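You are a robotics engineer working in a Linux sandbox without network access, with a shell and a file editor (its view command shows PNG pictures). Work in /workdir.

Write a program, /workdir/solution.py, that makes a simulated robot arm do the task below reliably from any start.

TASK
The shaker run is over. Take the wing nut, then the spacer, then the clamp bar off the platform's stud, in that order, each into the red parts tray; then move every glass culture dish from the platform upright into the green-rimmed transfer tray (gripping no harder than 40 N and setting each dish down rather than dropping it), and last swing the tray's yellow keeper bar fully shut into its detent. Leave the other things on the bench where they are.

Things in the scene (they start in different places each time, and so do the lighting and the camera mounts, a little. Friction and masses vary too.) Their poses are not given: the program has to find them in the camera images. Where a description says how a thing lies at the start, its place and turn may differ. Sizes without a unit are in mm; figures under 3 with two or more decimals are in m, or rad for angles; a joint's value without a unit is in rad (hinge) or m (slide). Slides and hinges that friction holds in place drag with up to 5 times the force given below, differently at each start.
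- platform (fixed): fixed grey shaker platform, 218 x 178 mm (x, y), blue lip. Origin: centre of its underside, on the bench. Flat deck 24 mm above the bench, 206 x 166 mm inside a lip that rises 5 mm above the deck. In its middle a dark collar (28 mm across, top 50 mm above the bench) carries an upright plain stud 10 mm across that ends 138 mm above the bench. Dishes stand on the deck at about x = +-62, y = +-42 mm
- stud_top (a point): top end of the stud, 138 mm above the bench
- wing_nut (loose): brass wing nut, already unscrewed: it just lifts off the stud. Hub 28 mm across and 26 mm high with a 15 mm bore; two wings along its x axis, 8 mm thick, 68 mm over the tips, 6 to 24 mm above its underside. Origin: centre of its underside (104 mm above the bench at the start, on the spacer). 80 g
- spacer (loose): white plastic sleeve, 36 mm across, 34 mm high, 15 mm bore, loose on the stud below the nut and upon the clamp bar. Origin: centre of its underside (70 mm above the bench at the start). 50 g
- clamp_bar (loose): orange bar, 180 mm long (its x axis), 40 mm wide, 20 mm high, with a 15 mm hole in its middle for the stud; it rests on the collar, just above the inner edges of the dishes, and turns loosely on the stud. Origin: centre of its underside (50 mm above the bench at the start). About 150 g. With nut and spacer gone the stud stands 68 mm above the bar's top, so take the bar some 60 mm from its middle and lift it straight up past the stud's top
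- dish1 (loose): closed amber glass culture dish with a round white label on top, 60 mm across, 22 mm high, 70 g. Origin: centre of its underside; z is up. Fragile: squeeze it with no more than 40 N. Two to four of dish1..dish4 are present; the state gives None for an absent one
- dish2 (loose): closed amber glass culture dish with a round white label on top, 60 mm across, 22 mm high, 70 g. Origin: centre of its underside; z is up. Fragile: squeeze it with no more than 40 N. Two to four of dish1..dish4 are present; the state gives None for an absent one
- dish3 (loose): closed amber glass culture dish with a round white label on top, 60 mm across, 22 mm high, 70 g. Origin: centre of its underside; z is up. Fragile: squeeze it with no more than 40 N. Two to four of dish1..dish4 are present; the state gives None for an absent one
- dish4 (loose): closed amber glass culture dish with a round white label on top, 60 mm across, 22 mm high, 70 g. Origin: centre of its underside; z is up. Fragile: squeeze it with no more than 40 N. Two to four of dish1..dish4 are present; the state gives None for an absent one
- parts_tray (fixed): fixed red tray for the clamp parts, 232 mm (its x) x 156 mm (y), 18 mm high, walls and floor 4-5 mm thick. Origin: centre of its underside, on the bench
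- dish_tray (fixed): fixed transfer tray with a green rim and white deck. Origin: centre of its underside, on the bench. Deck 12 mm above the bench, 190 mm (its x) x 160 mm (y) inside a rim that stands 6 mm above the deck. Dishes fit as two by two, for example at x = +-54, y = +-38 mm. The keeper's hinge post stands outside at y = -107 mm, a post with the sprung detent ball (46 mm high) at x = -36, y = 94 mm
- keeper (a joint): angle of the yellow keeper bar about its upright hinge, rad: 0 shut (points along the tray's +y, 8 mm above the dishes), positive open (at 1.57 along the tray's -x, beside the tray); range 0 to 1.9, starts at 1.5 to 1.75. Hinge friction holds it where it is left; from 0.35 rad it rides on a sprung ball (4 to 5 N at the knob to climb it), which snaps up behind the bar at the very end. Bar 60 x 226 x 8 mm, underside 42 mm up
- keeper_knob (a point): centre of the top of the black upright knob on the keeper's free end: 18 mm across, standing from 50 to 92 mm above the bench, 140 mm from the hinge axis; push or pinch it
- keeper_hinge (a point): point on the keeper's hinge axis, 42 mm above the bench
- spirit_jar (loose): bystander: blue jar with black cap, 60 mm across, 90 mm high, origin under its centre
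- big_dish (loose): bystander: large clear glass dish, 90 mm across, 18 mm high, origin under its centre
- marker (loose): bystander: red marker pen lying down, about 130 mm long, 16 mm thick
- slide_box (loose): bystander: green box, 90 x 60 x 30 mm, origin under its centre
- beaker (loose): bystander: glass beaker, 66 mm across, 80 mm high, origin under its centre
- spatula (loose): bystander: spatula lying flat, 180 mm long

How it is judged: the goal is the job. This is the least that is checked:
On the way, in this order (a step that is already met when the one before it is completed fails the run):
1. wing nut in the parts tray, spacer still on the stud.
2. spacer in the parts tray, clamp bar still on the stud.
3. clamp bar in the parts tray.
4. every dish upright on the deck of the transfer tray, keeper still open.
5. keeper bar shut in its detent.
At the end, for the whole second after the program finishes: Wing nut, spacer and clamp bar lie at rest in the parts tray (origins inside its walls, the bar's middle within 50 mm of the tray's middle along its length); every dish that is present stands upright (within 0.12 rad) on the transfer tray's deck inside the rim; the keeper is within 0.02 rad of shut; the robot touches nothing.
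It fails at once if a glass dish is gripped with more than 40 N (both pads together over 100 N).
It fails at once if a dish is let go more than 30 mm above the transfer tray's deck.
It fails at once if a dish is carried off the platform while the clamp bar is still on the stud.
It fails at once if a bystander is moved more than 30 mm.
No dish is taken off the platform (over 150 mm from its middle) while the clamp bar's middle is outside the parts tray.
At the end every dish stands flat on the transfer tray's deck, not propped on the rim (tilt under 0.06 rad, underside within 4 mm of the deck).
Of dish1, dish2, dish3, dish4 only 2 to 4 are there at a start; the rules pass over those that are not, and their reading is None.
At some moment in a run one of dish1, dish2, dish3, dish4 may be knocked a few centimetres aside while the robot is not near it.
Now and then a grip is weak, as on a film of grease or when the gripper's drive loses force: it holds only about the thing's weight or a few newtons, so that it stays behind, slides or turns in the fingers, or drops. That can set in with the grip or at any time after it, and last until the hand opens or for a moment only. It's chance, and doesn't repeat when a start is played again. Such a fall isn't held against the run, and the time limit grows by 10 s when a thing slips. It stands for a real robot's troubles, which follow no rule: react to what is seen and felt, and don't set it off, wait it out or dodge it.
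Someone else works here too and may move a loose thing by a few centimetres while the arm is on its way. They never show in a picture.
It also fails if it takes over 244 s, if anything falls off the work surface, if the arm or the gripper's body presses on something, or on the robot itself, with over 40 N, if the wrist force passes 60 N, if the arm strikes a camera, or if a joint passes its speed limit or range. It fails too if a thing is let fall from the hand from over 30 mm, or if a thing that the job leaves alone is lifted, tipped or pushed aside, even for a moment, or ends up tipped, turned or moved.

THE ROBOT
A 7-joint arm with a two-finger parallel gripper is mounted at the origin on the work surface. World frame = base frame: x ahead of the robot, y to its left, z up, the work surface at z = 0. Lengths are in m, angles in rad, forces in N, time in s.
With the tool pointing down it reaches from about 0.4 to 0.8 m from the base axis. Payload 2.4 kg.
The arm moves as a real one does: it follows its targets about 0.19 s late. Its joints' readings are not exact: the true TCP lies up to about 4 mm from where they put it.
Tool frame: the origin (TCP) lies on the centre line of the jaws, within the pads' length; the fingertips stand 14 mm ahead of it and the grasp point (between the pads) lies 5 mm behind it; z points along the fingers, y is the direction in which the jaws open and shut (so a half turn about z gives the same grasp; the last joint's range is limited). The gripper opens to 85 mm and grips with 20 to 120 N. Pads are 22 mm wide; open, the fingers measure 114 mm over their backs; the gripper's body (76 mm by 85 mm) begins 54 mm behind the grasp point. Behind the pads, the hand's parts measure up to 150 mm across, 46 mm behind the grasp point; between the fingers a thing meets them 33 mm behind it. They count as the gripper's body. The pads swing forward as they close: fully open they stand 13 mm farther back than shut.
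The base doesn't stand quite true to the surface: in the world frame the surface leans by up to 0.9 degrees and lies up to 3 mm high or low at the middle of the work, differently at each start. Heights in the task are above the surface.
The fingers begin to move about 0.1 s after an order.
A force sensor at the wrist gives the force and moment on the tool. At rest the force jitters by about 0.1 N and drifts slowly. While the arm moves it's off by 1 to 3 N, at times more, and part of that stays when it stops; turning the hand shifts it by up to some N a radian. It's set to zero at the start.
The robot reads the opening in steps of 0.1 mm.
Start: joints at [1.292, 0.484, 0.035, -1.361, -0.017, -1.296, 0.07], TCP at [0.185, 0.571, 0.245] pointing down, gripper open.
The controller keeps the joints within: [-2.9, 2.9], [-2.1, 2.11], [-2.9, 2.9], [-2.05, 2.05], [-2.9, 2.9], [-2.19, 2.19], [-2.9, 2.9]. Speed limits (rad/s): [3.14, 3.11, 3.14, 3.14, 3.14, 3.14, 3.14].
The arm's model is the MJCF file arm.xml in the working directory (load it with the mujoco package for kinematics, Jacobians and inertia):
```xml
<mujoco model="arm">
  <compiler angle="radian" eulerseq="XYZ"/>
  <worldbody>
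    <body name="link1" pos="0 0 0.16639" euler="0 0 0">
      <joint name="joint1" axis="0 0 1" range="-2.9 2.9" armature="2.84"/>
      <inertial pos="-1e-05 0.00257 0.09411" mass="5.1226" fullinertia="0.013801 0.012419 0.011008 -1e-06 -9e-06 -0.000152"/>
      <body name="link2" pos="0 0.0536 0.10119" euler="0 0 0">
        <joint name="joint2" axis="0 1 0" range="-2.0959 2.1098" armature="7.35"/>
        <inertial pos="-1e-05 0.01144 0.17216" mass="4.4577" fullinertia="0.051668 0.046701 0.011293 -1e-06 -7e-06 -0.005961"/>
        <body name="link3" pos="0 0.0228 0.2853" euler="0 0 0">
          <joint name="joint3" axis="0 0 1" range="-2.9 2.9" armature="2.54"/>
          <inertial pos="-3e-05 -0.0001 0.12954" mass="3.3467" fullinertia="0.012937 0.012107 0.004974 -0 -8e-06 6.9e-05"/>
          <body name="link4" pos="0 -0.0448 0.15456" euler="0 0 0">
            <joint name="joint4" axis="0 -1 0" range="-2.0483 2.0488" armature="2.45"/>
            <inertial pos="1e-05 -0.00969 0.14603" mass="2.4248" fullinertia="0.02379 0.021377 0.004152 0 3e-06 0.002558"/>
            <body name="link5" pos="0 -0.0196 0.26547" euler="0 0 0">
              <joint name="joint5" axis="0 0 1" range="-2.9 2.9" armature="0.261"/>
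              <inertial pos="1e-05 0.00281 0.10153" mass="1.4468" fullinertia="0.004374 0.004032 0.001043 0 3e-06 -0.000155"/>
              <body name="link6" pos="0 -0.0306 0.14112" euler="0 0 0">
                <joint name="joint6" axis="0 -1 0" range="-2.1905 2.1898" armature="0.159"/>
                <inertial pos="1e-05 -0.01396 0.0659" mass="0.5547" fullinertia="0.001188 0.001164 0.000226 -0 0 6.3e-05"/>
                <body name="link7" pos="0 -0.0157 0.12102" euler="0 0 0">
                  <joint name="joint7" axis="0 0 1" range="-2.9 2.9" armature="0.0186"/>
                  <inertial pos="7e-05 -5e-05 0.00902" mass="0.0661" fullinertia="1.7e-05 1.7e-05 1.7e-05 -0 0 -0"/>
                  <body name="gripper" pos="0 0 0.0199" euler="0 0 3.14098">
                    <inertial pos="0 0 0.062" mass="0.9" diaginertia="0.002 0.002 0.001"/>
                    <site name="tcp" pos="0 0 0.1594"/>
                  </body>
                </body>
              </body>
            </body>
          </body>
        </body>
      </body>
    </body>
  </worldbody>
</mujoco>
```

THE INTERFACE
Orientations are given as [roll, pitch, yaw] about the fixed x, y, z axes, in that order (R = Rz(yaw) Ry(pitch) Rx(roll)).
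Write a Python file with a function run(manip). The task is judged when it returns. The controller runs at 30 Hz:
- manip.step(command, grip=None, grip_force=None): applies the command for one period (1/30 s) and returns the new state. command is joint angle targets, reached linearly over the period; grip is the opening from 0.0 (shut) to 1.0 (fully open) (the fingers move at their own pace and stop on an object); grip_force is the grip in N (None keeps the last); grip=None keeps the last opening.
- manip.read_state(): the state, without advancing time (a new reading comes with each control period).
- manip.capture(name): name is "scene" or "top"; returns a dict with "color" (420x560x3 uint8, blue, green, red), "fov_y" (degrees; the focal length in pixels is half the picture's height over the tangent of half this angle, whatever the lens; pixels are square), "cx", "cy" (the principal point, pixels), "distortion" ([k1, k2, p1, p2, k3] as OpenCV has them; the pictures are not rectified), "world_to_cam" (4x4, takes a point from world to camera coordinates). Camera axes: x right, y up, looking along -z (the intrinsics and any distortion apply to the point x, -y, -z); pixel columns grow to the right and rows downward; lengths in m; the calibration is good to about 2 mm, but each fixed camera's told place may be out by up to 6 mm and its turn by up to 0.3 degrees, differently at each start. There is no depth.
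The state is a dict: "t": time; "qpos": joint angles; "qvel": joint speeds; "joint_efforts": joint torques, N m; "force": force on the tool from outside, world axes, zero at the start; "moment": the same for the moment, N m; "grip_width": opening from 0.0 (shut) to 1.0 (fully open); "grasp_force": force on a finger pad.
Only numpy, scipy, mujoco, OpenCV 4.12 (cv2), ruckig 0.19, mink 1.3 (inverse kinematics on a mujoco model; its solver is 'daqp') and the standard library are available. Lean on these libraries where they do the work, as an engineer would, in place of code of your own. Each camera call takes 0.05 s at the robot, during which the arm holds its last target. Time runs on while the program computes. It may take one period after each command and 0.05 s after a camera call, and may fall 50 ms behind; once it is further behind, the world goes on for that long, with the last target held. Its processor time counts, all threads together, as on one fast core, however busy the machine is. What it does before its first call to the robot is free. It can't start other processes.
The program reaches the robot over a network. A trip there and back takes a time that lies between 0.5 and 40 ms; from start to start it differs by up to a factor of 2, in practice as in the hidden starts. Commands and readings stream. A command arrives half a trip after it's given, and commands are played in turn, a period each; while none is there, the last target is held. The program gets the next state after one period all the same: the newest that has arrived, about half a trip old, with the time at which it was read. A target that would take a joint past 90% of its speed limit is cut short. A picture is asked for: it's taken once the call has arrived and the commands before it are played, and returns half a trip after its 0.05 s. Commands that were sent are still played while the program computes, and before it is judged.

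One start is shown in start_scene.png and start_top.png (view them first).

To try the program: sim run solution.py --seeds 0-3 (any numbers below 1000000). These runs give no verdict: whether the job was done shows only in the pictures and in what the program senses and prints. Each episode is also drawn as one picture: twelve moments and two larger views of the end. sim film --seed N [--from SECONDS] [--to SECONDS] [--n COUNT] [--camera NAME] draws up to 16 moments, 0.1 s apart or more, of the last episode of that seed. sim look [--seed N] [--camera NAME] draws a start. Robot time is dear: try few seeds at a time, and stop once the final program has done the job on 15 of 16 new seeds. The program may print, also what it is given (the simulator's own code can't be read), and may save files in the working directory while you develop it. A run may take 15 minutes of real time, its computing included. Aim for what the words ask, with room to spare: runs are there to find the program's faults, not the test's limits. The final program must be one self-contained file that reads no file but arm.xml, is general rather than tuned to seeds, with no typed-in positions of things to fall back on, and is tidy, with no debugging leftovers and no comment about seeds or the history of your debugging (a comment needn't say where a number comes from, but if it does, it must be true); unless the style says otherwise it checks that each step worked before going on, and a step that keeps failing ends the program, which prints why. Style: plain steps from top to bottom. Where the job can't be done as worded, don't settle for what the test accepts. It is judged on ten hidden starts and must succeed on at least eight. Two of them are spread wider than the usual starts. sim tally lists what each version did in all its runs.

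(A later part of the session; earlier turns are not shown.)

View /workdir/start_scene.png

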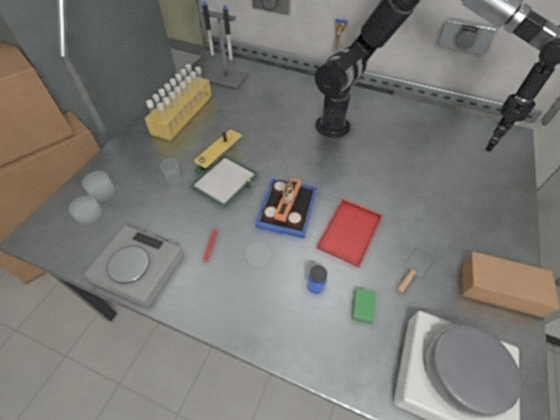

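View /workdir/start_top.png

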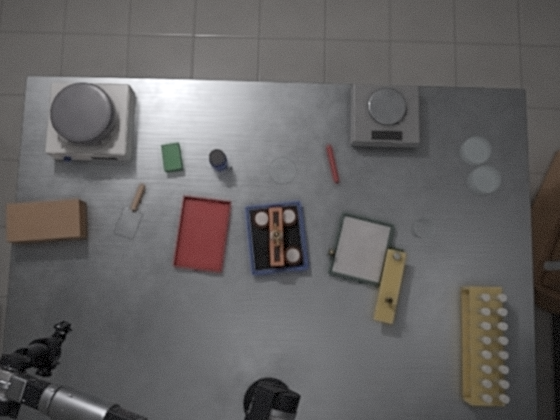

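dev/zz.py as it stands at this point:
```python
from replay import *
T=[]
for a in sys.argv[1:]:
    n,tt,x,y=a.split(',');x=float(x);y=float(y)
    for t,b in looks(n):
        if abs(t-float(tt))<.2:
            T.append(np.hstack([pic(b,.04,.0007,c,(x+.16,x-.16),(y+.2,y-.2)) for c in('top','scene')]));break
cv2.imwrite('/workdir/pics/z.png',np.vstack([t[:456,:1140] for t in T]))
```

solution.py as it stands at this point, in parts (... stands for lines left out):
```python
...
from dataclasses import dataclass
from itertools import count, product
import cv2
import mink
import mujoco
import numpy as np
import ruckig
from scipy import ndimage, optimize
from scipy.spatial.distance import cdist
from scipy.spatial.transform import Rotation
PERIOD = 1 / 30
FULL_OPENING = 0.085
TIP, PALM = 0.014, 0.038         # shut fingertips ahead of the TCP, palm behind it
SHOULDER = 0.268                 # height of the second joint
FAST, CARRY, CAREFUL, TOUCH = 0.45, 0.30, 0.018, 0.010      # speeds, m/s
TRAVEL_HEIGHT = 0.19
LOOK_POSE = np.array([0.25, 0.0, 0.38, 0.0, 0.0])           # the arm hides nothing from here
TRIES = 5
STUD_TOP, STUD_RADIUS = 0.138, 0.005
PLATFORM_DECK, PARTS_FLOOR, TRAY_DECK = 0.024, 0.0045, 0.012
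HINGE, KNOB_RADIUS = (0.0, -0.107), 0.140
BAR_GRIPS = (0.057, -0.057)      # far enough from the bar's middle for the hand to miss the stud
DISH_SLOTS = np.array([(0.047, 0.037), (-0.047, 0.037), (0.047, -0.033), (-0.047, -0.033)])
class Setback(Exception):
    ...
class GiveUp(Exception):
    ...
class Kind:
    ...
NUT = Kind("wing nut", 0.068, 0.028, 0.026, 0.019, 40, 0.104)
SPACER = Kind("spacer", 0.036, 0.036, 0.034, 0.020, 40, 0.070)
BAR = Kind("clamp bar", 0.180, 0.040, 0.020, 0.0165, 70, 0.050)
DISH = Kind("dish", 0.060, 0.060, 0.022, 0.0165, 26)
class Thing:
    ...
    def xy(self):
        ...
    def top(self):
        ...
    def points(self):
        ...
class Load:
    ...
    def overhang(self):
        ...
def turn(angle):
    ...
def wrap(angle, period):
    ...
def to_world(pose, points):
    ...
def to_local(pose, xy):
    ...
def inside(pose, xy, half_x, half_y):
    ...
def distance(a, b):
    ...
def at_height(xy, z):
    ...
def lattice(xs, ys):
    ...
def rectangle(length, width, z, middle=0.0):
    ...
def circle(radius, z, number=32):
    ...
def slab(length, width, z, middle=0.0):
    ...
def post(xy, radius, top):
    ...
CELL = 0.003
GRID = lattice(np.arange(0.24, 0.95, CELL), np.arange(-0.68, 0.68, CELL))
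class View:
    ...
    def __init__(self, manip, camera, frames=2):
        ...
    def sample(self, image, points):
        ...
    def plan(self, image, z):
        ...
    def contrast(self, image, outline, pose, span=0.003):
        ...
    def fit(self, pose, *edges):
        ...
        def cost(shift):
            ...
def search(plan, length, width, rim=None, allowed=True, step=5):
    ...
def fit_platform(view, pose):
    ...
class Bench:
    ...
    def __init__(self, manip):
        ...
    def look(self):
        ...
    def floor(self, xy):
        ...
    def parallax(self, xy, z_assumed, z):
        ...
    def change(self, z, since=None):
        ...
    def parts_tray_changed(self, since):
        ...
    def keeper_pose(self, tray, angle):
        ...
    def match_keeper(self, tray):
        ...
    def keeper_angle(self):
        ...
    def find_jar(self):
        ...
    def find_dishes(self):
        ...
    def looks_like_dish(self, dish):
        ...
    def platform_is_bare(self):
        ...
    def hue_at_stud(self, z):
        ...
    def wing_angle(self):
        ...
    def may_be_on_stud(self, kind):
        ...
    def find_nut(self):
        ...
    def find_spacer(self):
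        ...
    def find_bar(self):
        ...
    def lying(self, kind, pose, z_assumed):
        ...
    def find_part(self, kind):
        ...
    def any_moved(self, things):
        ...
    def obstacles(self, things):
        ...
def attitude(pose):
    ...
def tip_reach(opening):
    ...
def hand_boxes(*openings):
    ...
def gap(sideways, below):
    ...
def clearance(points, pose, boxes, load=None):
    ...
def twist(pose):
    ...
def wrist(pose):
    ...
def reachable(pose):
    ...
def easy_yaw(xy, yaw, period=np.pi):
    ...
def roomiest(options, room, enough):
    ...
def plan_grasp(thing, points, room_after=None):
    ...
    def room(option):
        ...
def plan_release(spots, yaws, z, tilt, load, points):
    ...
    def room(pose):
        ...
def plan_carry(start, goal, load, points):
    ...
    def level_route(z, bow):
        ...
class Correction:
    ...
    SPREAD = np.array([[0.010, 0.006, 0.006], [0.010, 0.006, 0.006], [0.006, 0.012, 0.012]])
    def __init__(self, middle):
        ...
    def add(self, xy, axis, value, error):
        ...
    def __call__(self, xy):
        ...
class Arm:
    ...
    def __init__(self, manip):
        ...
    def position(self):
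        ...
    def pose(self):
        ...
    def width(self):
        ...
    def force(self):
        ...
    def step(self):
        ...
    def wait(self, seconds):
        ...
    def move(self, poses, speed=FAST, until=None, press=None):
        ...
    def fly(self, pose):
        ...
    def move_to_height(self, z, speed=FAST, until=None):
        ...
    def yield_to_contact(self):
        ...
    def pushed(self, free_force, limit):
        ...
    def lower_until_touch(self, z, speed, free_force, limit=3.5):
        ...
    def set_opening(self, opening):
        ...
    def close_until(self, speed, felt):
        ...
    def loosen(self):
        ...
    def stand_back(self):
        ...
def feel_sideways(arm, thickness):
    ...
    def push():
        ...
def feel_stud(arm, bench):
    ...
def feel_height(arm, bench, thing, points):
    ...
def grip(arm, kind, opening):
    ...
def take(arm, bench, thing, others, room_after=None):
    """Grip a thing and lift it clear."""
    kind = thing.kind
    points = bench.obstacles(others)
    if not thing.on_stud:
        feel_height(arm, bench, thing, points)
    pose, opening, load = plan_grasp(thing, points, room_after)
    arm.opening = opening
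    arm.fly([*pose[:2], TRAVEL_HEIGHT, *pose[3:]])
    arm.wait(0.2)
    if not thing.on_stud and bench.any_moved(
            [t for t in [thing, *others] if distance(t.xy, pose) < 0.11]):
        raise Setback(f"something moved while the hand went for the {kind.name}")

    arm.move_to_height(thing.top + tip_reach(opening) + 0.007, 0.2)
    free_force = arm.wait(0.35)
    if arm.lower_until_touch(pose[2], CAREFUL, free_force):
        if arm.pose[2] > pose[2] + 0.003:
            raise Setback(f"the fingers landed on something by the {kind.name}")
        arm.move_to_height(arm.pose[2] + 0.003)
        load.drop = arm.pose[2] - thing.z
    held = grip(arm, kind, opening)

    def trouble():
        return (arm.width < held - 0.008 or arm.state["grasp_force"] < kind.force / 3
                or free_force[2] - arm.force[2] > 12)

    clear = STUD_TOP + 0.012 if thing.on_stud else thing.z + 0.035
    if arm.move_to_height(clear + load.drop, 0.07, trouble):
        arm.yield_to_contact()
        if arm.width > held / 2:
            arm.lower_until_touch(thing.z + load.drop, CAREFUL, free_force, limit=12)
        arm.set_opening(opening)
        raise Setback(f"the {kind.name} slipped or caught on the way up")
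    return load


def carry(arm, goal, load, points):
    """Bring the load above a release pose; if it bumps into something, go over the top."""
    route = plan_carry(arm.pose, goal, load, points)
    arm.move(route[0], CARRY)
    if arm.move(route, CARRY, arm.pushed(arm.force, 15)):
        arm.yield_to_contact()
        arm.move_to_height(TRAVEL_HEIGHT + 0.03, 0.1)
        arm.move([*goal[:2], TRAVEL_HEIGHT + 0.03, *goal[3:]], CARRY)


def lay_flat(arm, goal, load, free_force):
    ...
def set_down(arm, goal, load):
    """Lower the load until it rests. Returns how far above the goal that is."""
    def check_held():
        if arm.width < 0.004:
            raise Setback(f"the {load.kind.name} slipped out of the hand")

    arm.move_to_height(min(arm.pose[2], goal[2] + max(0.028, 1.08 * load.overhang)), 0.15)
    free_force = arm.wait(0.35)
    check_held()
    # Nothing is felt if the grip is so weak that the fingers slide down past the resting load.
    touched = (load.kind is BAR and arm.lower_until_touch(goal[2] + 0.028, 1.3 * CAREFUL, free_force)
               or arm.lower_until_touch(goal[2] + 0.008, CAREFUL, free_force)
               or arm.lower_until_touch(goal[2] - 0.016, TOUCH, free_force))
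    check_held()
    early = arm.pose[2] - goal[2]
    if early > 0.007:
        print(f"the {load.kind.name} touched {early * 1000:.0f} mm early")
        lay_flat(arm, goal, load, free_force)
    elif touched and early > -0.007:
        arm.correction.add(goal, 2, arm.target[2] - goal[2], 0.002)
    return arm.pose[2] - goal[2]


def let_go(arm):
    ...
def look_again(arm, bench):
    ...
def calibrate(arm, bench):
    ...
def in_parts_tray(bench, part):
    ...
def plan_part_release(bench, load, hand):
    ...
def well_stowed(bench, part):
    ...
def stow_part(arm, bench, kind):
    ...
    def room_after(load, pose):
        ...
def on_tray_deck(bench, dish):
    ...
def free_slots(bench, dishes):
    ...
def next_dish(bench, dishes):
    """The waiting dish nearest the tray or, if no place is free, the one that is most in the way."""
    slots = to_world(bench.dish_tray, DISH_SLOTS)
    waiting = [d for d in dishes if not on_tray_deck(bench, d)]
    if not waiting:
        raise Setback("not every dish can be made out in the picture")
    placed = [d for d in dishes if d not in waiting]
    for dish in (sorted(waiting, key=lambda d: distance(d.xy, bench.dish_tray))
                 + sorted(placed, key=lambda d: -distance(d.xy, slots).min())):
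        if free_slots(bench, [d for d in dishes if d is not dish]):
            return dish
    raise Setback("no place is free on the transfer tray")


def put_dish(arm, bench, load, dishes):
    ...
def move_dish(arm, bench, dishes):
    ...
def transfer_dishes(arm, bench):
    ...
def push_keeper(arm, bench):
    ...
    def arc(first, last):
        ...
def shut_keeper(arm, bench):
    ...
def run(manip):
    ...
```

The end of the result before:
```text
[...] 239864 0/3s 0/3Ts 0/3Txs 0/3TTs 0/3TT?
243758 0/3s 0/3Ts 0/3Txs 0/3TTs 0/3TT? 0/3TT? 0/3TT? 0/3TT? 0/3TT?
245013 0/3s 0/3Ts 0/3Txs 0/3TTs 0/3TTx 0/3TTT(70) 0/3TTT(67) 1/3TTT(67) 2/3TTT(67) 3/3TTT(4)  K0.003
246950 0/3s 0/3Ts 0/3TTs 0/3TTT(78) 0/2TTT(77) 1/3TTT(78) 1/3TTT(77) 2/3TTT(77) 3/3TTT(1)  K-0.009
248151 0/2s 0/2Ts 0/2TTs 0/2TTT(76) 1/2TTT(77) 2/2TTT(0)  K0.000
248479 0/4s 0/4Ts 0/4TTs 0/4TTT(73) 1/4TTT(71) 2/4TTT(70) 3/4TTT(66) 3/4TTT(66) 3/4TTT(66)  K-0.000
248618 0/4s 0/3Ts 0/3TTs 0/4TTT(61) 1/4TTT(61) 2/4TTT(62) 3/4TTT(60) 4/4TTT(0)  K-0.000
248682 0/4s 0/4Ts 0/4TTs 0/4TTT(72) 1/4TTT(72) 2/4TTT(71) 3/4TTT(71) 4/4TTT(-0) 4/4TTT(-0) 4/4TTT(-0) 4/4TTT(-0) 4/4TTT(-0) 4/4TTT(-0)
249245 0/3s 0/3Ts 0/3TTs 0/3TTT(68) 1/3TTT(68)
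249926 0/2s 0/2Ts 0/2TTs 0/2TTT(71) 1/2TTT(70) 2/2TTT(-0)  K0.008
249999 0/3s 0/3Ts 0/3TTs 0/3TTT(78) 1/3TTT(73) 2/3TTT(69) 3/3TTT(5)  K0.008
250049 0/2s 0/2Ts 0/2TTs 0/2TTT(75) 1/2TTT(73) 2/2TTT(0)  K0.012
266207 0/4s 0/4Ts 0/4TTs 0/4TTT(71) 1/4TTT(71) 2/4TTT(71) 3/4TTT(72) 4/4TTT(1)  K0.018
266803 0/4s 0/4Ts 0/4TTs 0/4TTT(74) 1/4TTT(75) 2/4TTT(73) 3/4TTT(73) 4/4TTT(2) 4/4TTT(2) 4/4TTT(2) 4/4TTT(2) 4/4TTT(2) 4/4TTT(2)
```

```bash
cd /workdir && cat > dev/ends.py <<'E'
import cv2,numpy as np,sys,glob,os
ims=[]
for s in sys.argv[1:]:
    p=max(glob.glob(f'/workdir/pics/film_*_{s}.png'),key=os.path.getmtime)
    im=cv2.imread(p)[675:,:600]
    c=cv2.resize(im[160:340,130:480],None,fx=2,fy=2,interpolation=cv2.INTER_CUBIC); cv2.putText(c,str(s),(5,20),0,0.7,(0,255,255),2); ims.append(c)
if len(ims)%2: ims.append(0*c)
cv2.imwrite('/workdir/pics/z.png',np.vstack([np.hstack(ims[i:i+2]) for i in range(0,len(ims),2)]))
E
sim run solution.py --seeds 400-407 | grep -v drawn; python dev/ends.py $(seq 400 407)
```

View /workdir/pics/z.png

```text
seed 400: ran (153.7 s, 1.91 s of it while the program computed)
  peaks (forces smoothed over 0.04 s; joint_speed as a share of its limit): {'wrist_N': 20.96, 'joint_speed': 0.49}; upsets: ['dish3 knocked at 48.6 s']
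  printed:
    done
seed 401: ran (156.13 s, 1.93 s of it while the program computed)
  peaks (forces smoothed over 0.04 s; joint_speed as a share of its limit): {'wrist_N': 22.76, 'joint_speed': 0.49}
  printed:
    the grip on the spacer is weak
    the grip on the dish is weak
    done
seed 402: ran (172.92 s, 2.08 s of it while the program computed)
  peaks (forces smoothed over 0.04 s; joint_speed as a share of its limit): {'wrist_N': 23.0, 'joint_speed': 0.49}
  printed:
    the grip on the dish is weak
    done
seed 403: ran (145.86 s, 1.9 s of it while the program computed)
  peaks (forces smoothed over 0.04 s; joint_speed as a share of its limit): {'wrist_N': 23.64, 'joint_speed': 0.5}; upsets: ['dish1 knocked at 30.3 s']
  printed:
    the dish slipped or caught on the way up
    done
seed 404: ran (157.96 s, 1.92 s of it while the program computed)
  peaks (forces smoothed over 0.04 s; joint_speed as a share of its limit): {'wrist_N': 22.14, 'joint_speed': 0.5}; upsets: ['dish2 knocked at 51.9 s']
  printed:
    the grip on the spacer is weak
    done
seed 405: ran (152.16 s, 1.85 s of it while the program computed)
  peaks (forces smoothed over 0.04 s; joint_speed as a share of its limit): {'wrist_N': 21.45, 'joint_speed': 0.44}; upsets: ['dish4 knocked at 49.7 s']
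  printed:
    done
seed 406: ran (160.9 s, 1.93 s of it while the program computed)
  peaks (forces smoothed over 0.04 s; joint_speed as a share of its limit): {'wrist_N': 37.57, 'joint_speed': 0.44}; upsets: ['dish4 knocked at 30.0 s']
  printed:
    the dish slipped or caught on the way up
    done
seed 407: ran (134.48 s, 1.83 s of it while the program computed)
  peaks (forces smoothed over 0.04 s; joint_speed as a share of its limit): {'wrist_N': 22.39, 'joint_speed': 0.44}; upsets: ['dish4 knocked at 38.6 s']
  printed:
    done
8 run
```

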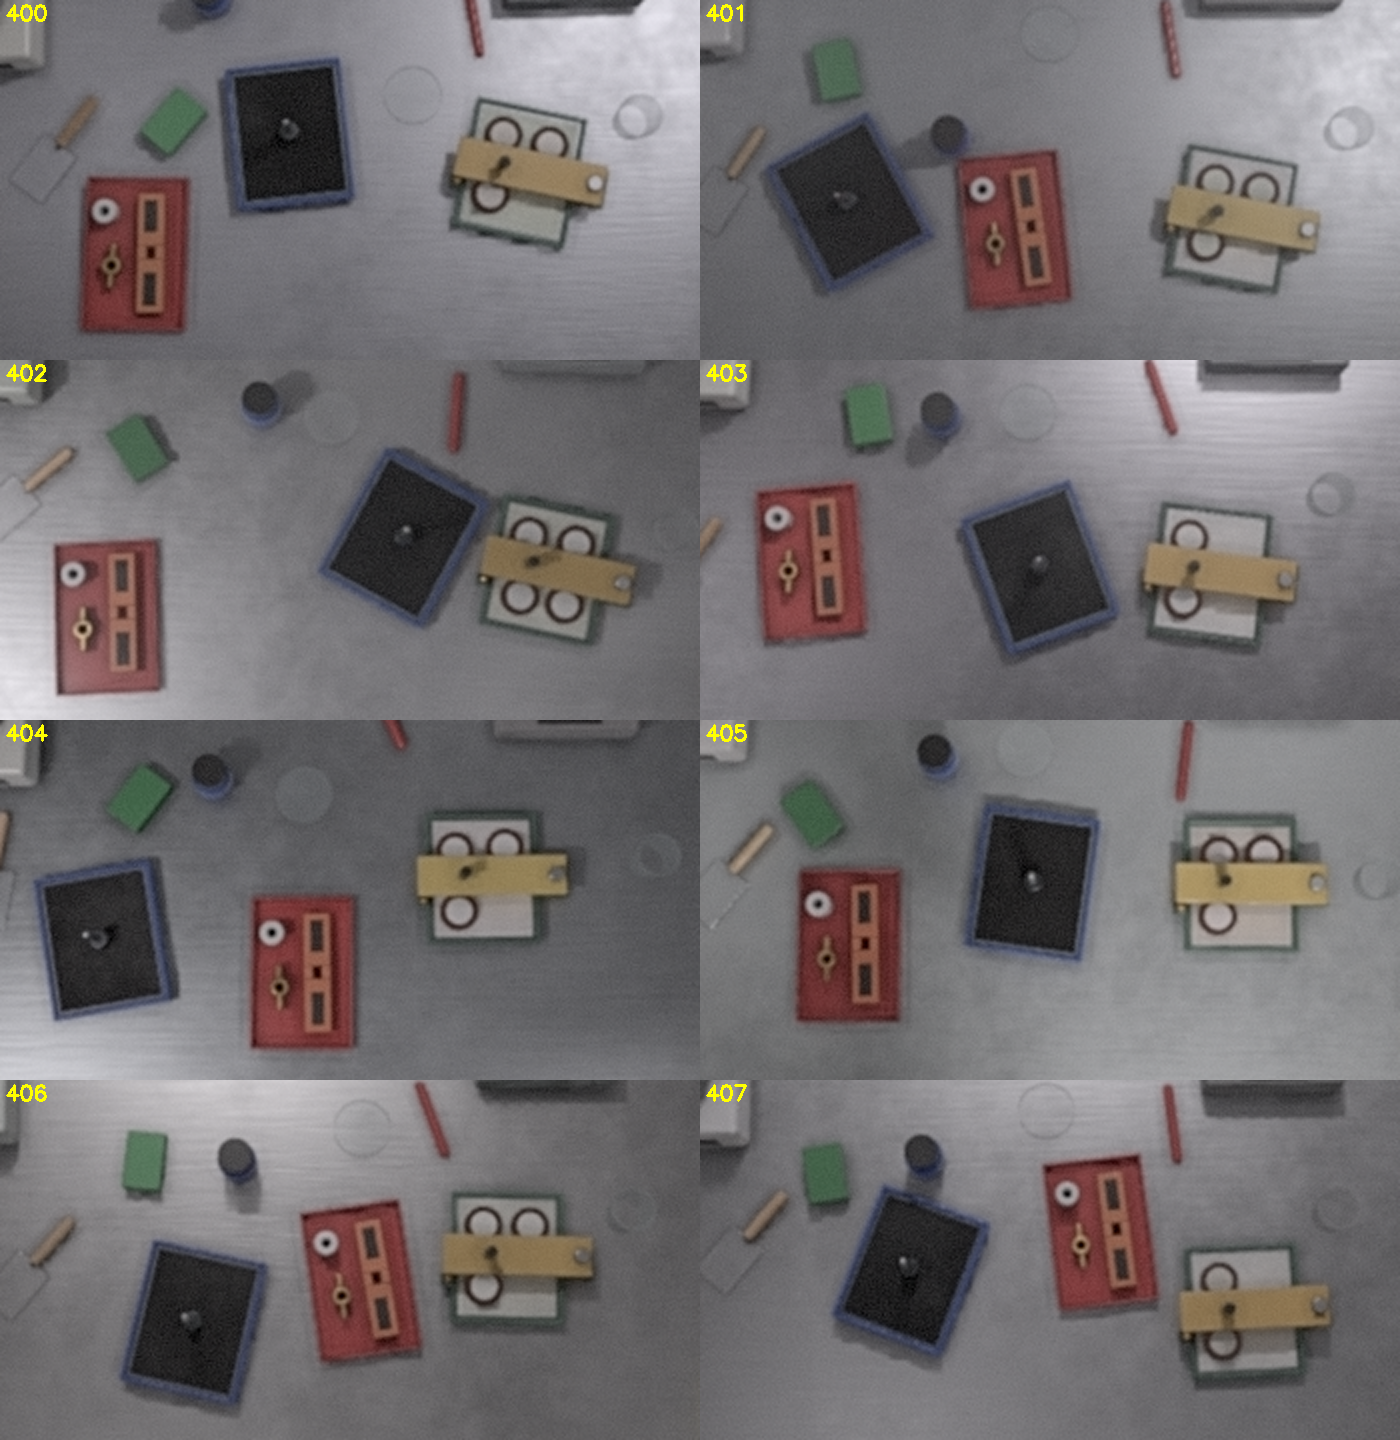

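```bash
cd /workdir && ls pics/*_406.png pics/*_403.png; sim tally | tail -4; cp $(ls -t pics/film_*_406.png | head -1) pics/z.png
```

View /workdir/pics/z.png

```text
pics/film_94_403.png
pics/film_94_406.png
version 12, dev/traced.py: 8 runs, on seeds 100-107; peak wrist force 25 N, highest fall 0 mm, largest shift of a thing to be left alone 0 mm
version 13, solution.py: 8 runs, on seeds 200-207; peak wrist force 25 N, highest fall 0 mm, largest shift of a thing to be left alone 0 mm
version 14, dev/traced.py: 2 runs, on seeds 201,205; peak wrist force 24 N, highest fall 0 mm, largest shift of a thing to be left alone 0 mm
version 15, solution.py as it stands: 8 runs, on seeds 400-407; peak wrist force 38 N, highest fall 0 mm, largest shift of a thing to be left alone 0 mm
```

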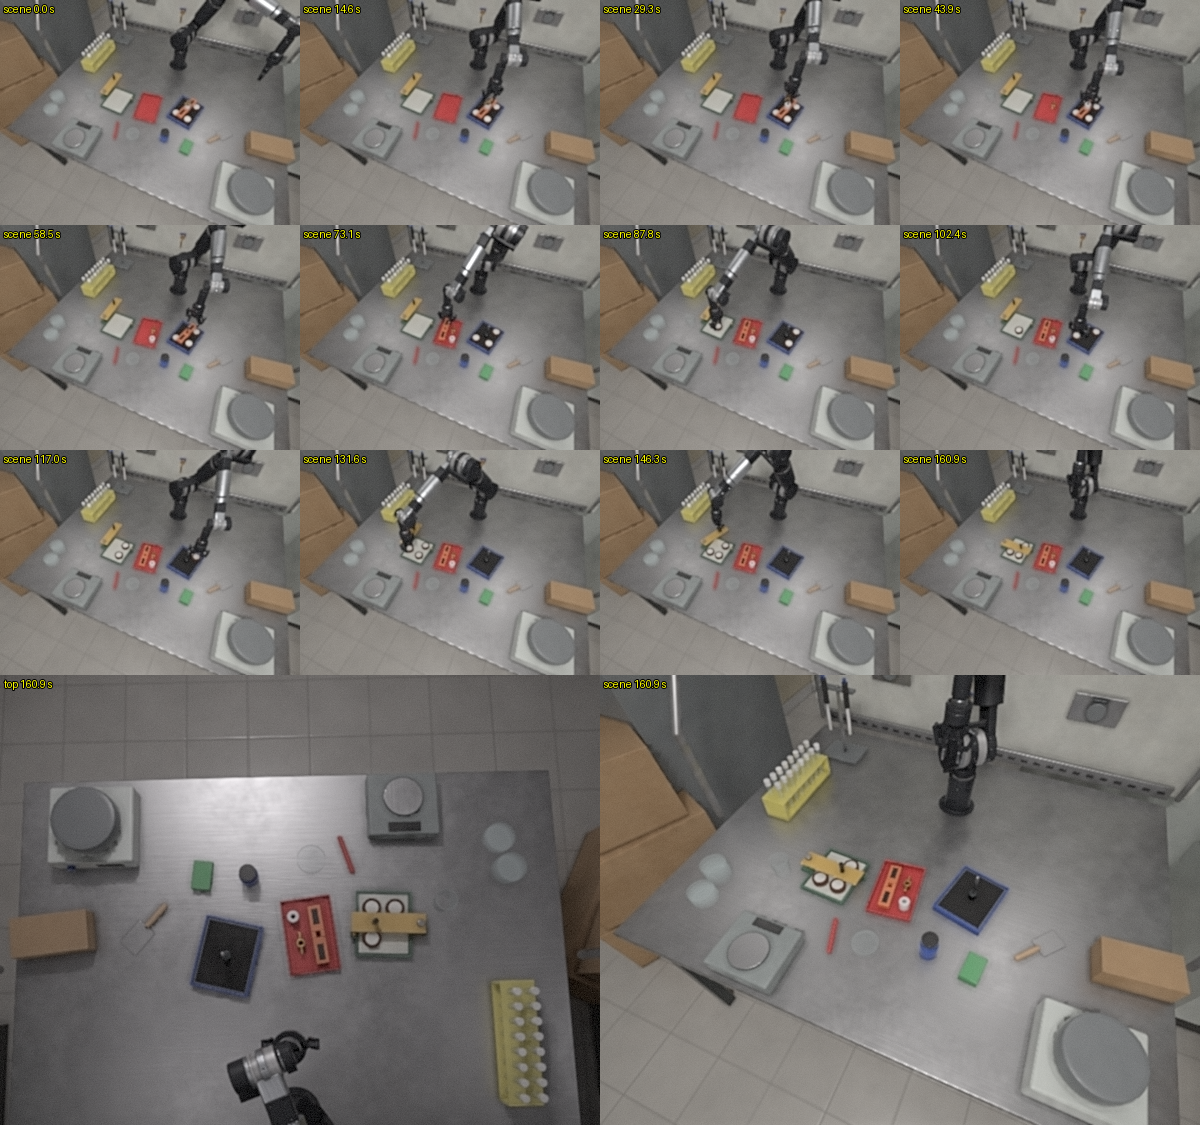

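```bash
cd /workdir && sim film --seed 406 --from 116.5 --to 122.5 --n 16 --camera scene; p=$(ls -t pics/*.png | head -1); python -c "
import cv2,numpy as np
im=cv2.imread('$p');print(im.shape)
H,W=im.shape[0]//4,im.shape[1]//4
T=[cv2.resize(im[r*H:(r+1)*H,c*W:(c+1)*W][int(H*.3):int(H*.6),int(W*.52):int(W*.76)],(340,320),interpolation=cv2.INTER_CUBIC) for r in range(4) for c in range(4)]
cv2.imwrite('pics/z.png',np.vstack([np.hstack(T[i:i+4]) for i in range(0,16,4)]))"
```

View /workdir/pics/z.png

```text
picture: /workdir/pics/part_3_406.png
(900, 1200, 3)
```

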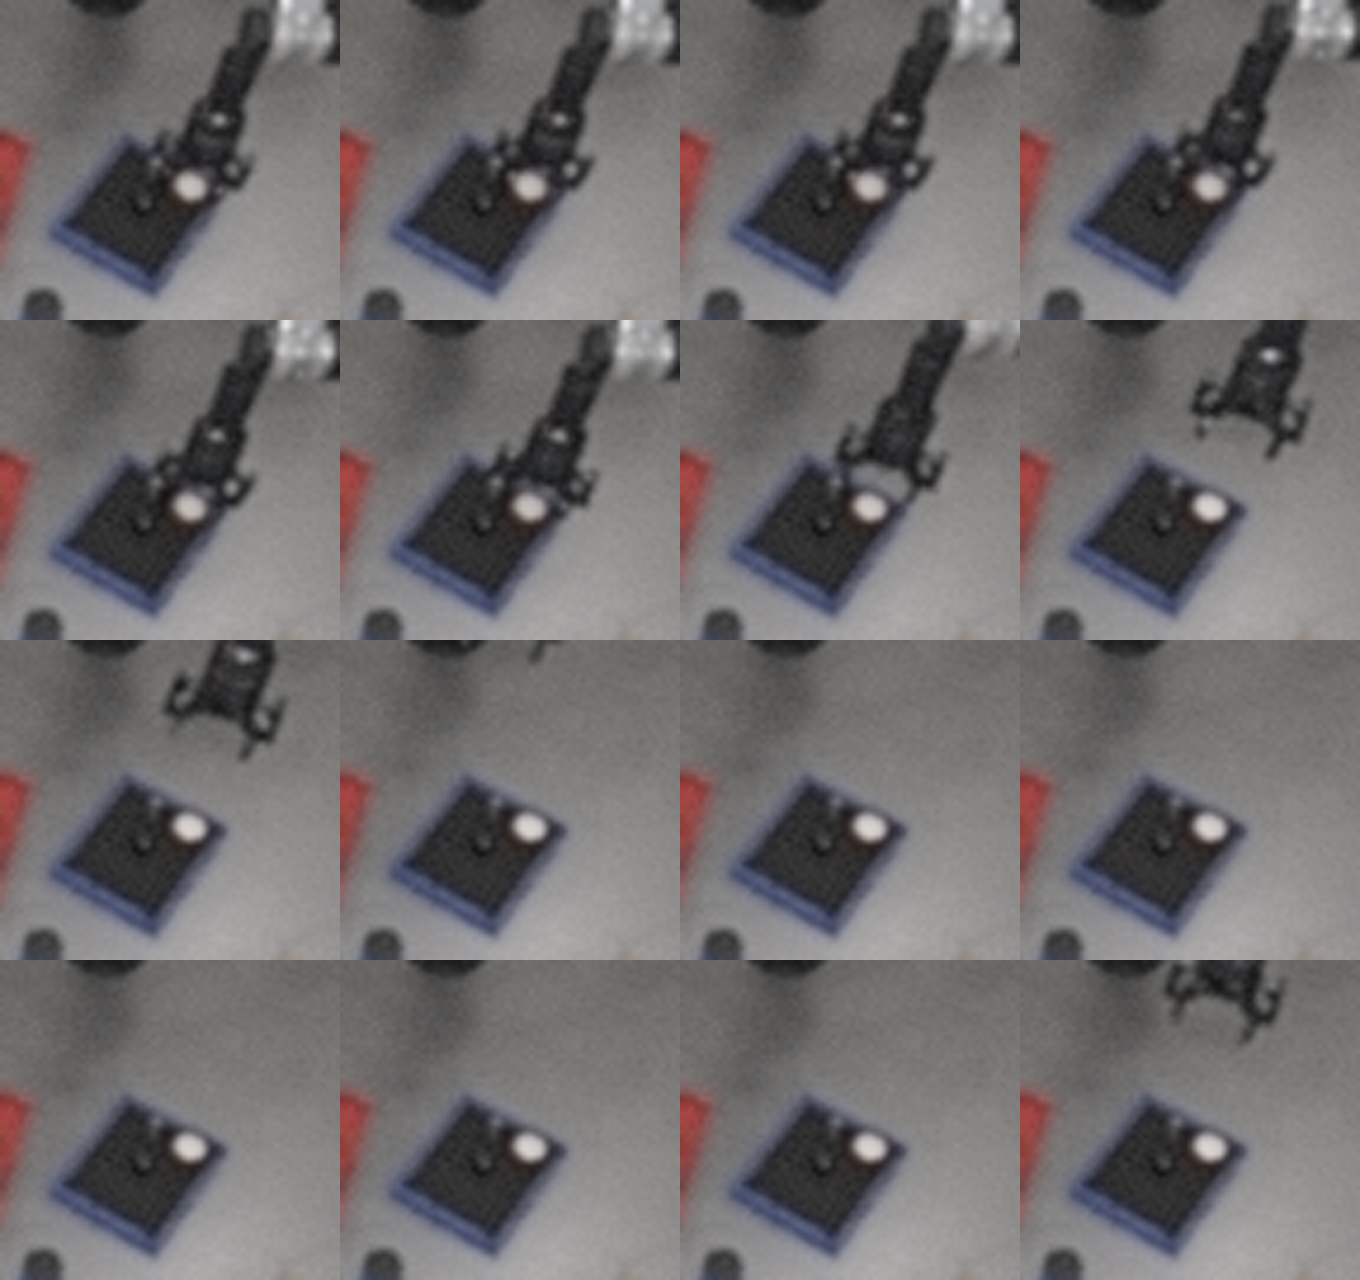

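```bash
cd /workdir && python - <<'E'
exec(open('dev/ed.py').read())
rep('''    def trouble():
        return (arm.width < held - 0.008 or arm.state["grasp_force"] < kind.force / 3
                or free_force[2] - arm.force[2] > 12)
''','''    def caught():
        return free_force[2] - arm.force[2] > 12

    def trouble():
        return caught() or arm.width < held - 0.008 or arm.state["grasp_force"] < kind.force / 3
''')
rep('''trouble):
        arm.yield_to_contact()
''','''trouble):
        if caught():
            arm.yield_to_contact()
        else:
            # Emptied jaws swing forward as they shut; the late arm rises clear of the thing.
            arm.wait(0.4)
''')
rep('''    touched = (load.kind is BAR and arm.lower_until_touch(goal[2] + 0.028, 1.3 * CAREFUL, free_force)
''','''    touched = (load.kind is BAR
               and arm.lower_until_touch(goal[2] + 0.028, 1.3 * CAREFUL, free_force)
''')
rep('''"""The waiting dish nearest the tray or, if no place is free, the one that is most in the way."""''','''"""The waiting dish nearest the tray or, if no place is free, the one most in the way."""''')
save()
E
awk 'length>100{print FILENAME": "FNR}' solution.py; grep -niE "seed|debug|todo|open\(" solution.py; python -m pyflakes solution.py 2>&1 | head; sim run solution.py --seeds 500-507 | grep -v drawn; python dev/ends.py $(seq 500 507)
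```

View /workdir/pics/z.png

```text
seed 500: ran (132.27 s, 1.78 s of it while the program computed)
  peaks (forces smoothed over 0.04 s; joint_speed as a share of its limit): {'wrist_N': 23.91, 'joint_speed': 0.44}
  printed:
    done
seed 501: ran (138.37 s, 1.93 s of it while the program computed)
  peaks (forces smoothed over 0.04 s; joint_speed as a share of its limit): {'wrist_N': 21.97, 'joint_speed': 0.5}; upsets: ['dish3 knocked at 31.2 s']
  printed:
    the grip on the spacer is weak
    done
seed 502: ran (168.72 s, 2.06 s of it while the program computed)
  peaks (forces smoothed over 0.04 s; joint_speed as a share of its limit): {'wrist_N': 22.24, 'joint_speed': 0.5}; upsets: ['dish1 knocked at 46.3 s']
  printed:
    the grip on the dish is weak
    done
seed 503: ran (136.38 s, 1.72 s of it while the program computed)
  peaks (forces smoothed over 0.04 s; joint_speed as a share of its limit): {'wrist_N': 21.14, 'joint_speed': 0.48}; upsets: ['dish4 knocked at 47.4 s']
  printed:
    the grip on the dish is weak
    done
seed 504: ran (150.33 s, 1.97 s of it while the program computed)
  peaks (forces smoothed over 0.04 s; joint_speed as a share of its limit): {'wrist_N': 21.93, 'joint_speed': 0.44}; upsets: ['dish1 knocked at 48.2 s']
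  printed:
    the grip on the spacer is weak
    done
seed 505: ran (135.88 s, 1.81 s of it while the program computed)
  peaks (forces smoothed over 0.04 s; joint_speed as a share of its limit): {'wrist_N': 21.45, 'joint_speed': 0.47}; upsets: ['dish3 knocked at 29.9 s']
  printed:
    done
seed 506: ran (154.82 s, 1.97 s of it while the program computed)
  peaks (forces smoothed over 0.04 s; joint_speed as a share of its limit): {'wrist_N': 27.31, 'joint_speed': 0.44}; upsets: ['dish4 knocked at 31.5 s']
  printed:
    done
seed 507: ran (138.4 s, 1.77 s of it while the program computed)
  peaks (forces smoothed over 0.04 s; joint_speed as a share of its limit): {'wrist_N': 25.4, 'joint_speed': 0.5}; upsets: ['dish2 knocked at 30.8 s']
  printed:
    the grip on the clamp bar is weak
    done
8 run
```

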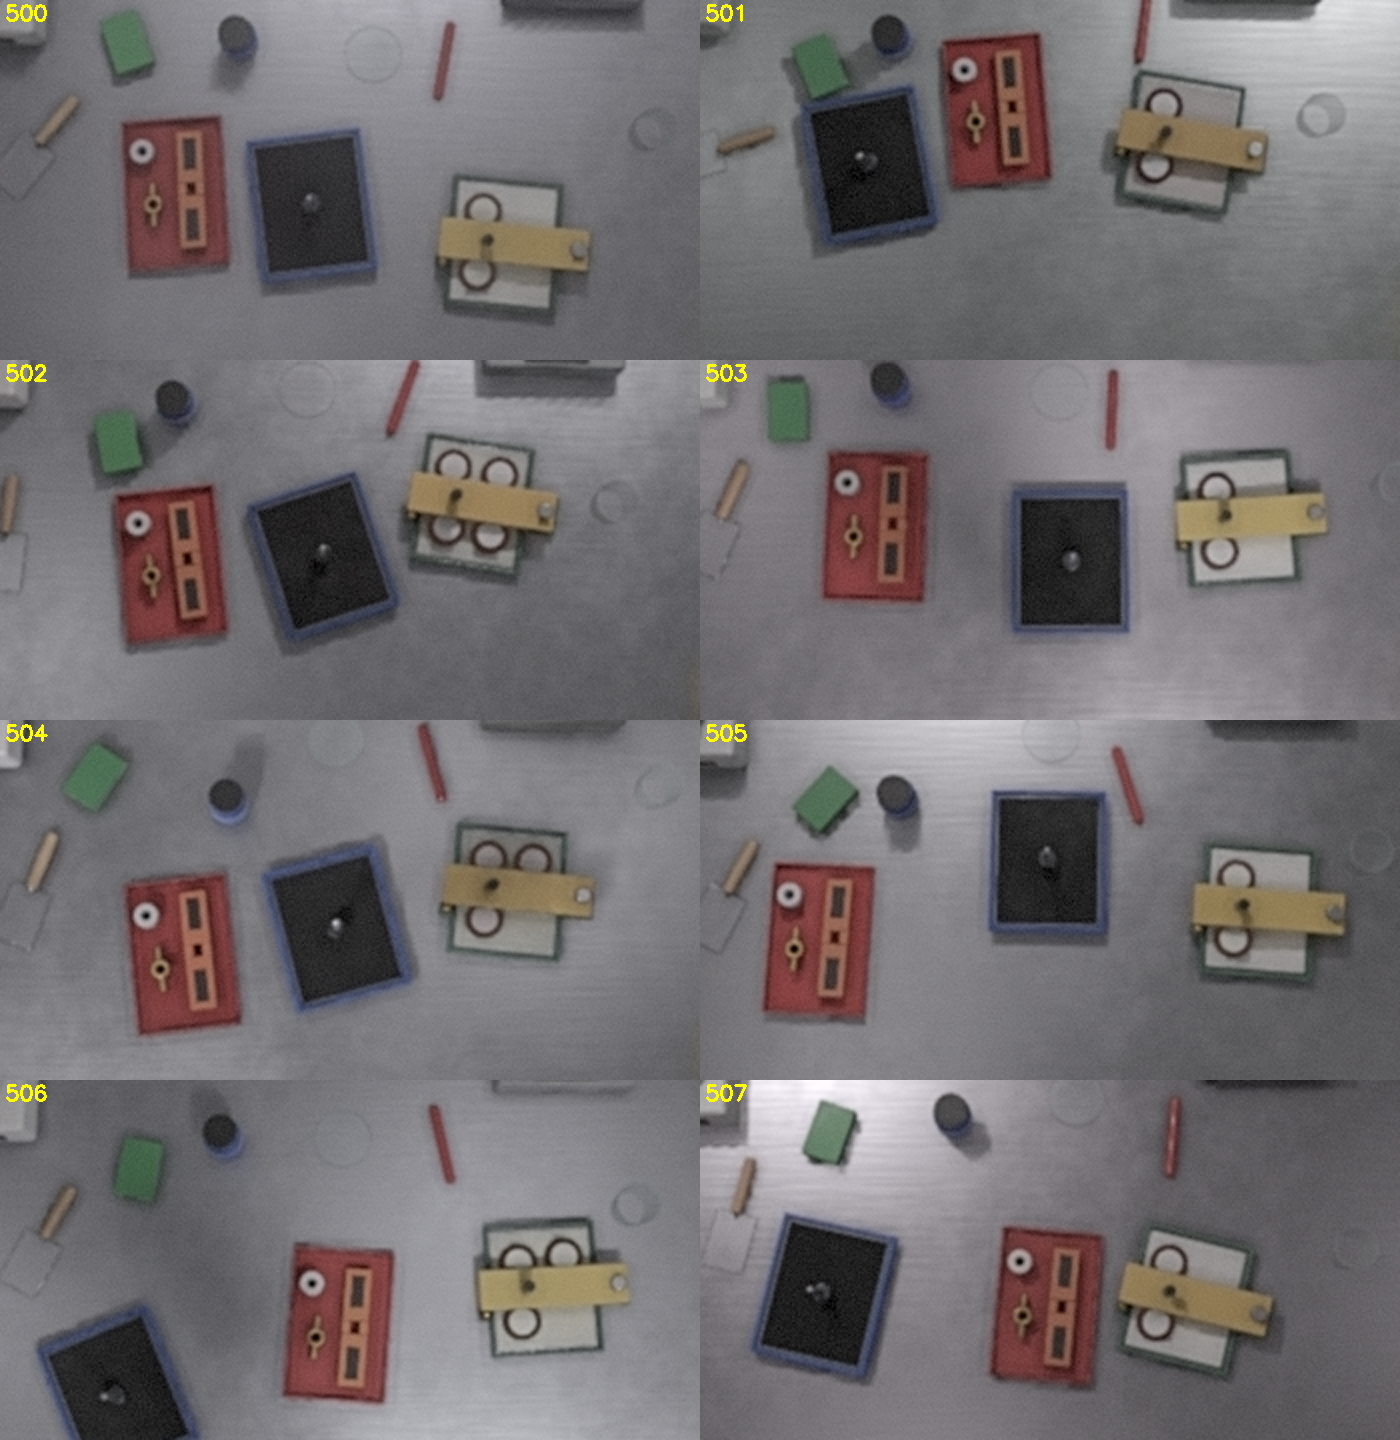

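```bash
cd /workdir && sim run solution.py --seeds 508-515 | grep -v drawn; sed -i 's/im\[160:340,130:480\],None,fx=2,fy=2/im[150:380,110:500],None,fx=1.5,fy=1.5/' dev/ends.py; python dev/ends.py 506 $(seq 508 515); sim tally | tail -3
```

View /workdir/pics/z.png

```text
seed 508: ran (137.35 s, 1.81 s of it while the program computed)
  peaks (forces smoothed over 0.04 s; joint_speed as a share of its limit): {'wrist_N': 22.31, 'joint_speed': 0.5}
  printed:
    the clamp bar touched 17 mm early
    done
seed 509: ran (155.72 s, 1.85 s of it while the program computed)
  peaks (forces smoothed over 0.04 s; joint_speed as a share of its limit): {'wrist_N': 21.07, 'joint_speed': 0.45}; upsets: ['dish2 knocked at 31.1 s']
  printed:
    done
seed 510: ran (149.39 s, 1.9 s of it while the program computed)
  peaks (forces smoothed over 0.04 s; joint_speed as a share of its limit): {'wrist_N': 21.68, 'joint_speed': 0.44}; upsets: ['dish4 knocked at 34.4 s']
  printed:
    done
seed 511: ran (138.82 s, 1.78 s of it while the program computed)
  peaks (forces smoothed over 0.04 s; joint_speed as a share of its limit): {'wrist_N': 22.01, 'joint_speed': 0.5}
  printed:
    the grip on the dish is weak
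    done
seed 512: ran (174.27 s, 1.93 s of it while the program computed)
  peaks (forces smoothed over 0.04 s; joint_speed as a share of its limit): {'wrist_N': 22.46, 'joint_speed': 0.44}; upsets: ['dish2 knocked at 42.1 s']
  printed:
    the grip on the wing nut is weak
    the grip on the dish is weak
    done
seed 513: ran (133.57 s, 1.8 s of it while the program computed)
  peaks (forces smoothed over 0.04 s; joint_speed as a share of its limit): {'wrist_N': 21.63, 'joint_speed': 0.46}
  printed:
    done
seed 514: ran (135.68 s, 1.81 s of it while the program computed)
  peaks (forces smoothed over 0.04 s; joint_speed as a share of its limit): {'wrist_N': 22.83, 'joint_speed': 0.49}
  printed:
    the grip on the wing nut is weak
    done
seed 515: ran (169.21 s, 1.98 s of it while the program computed)
  peaks (forces smoothed over 0.04 s; joint_speed as a share of its limit): {'wrist_N': 23.58, 'joint_speed': 0.49}; upsets: ['dish2 knocked at 31.9 s']
  printed:
    done
8 run
version 14, dev/traced.py: 2 runs, on seeds 201,205; peak wrist force 24 N, highest fall 0 mm, largest shift of a thing to be left alone 0 mm
version 15, solution.py: 8 runs, on seeds 400-407; peak wrist force 38 N, highest fall 0 mm, largest shift of a thing to be left alone 0 mm
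version 16, solution.py as it stands: 16 runs, on seeds 500-515; peak wrist force 27 N, highest fall 0 mm, largest shift of a thing to be left alone 0 mm
```

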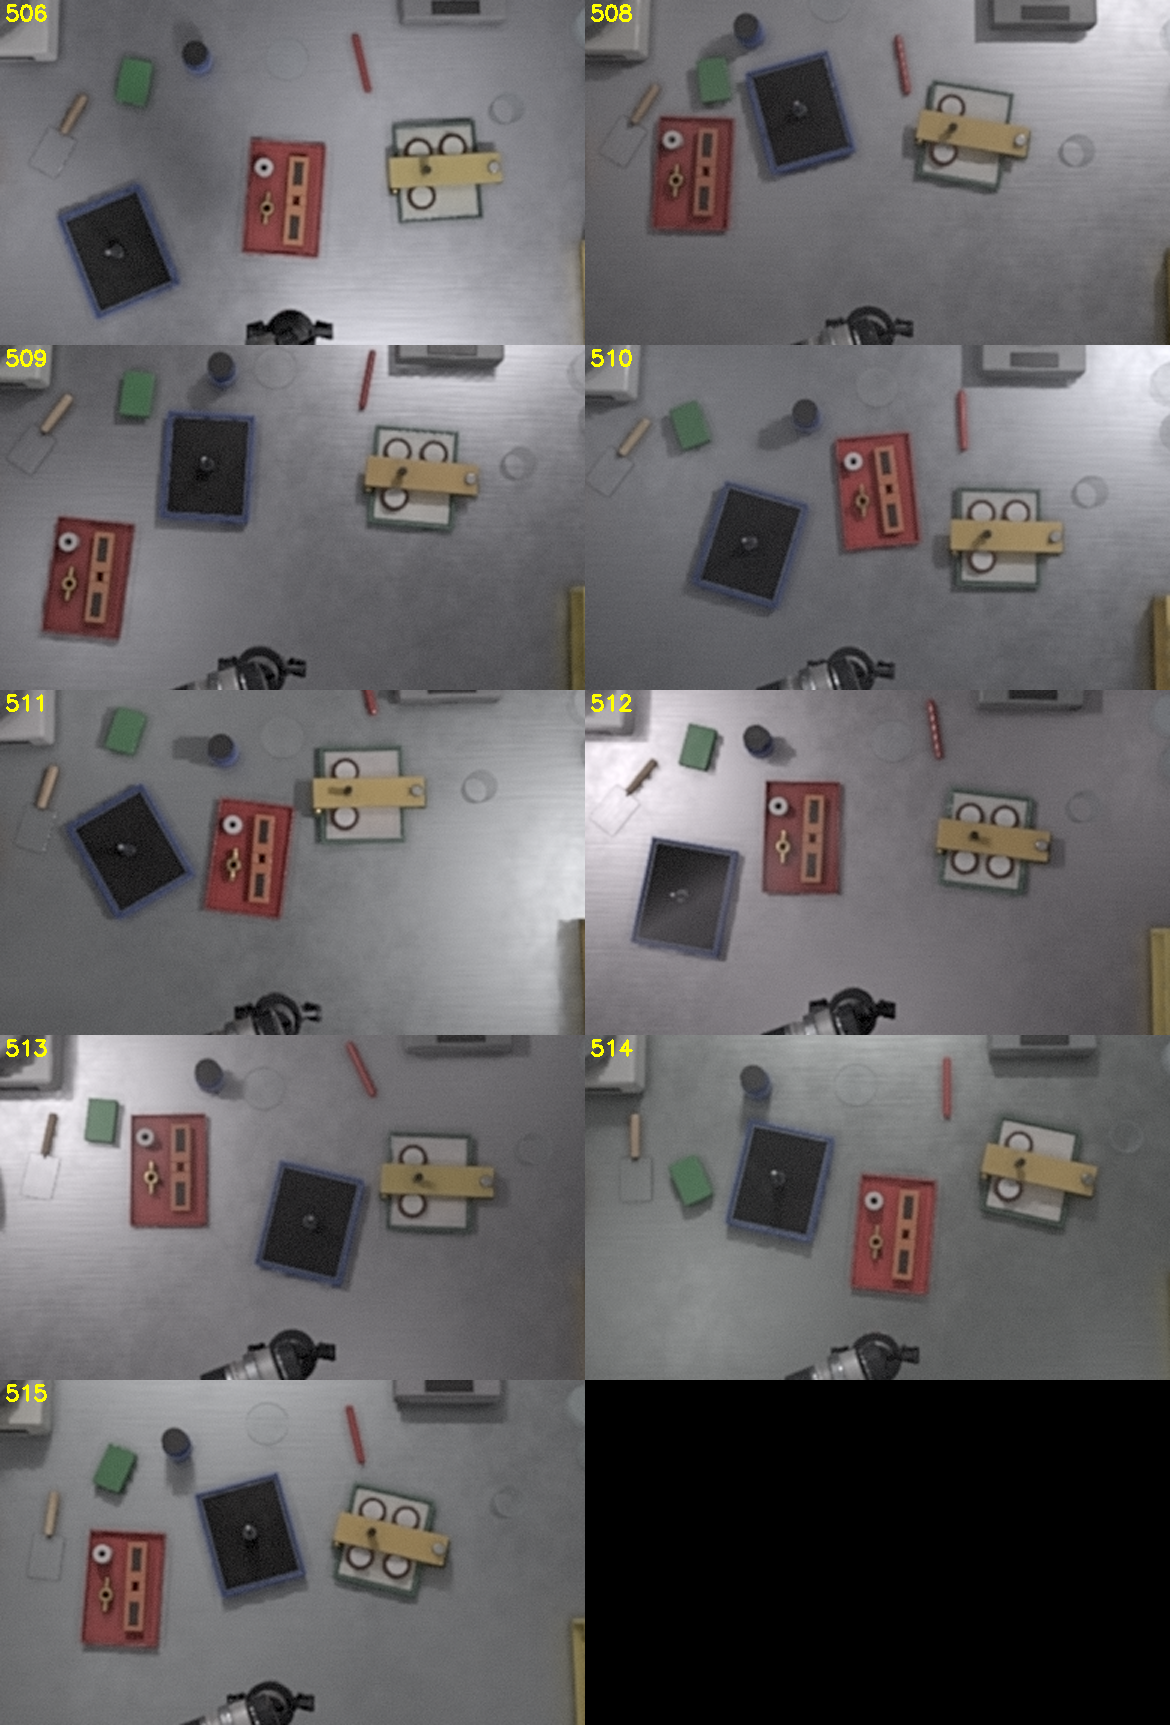

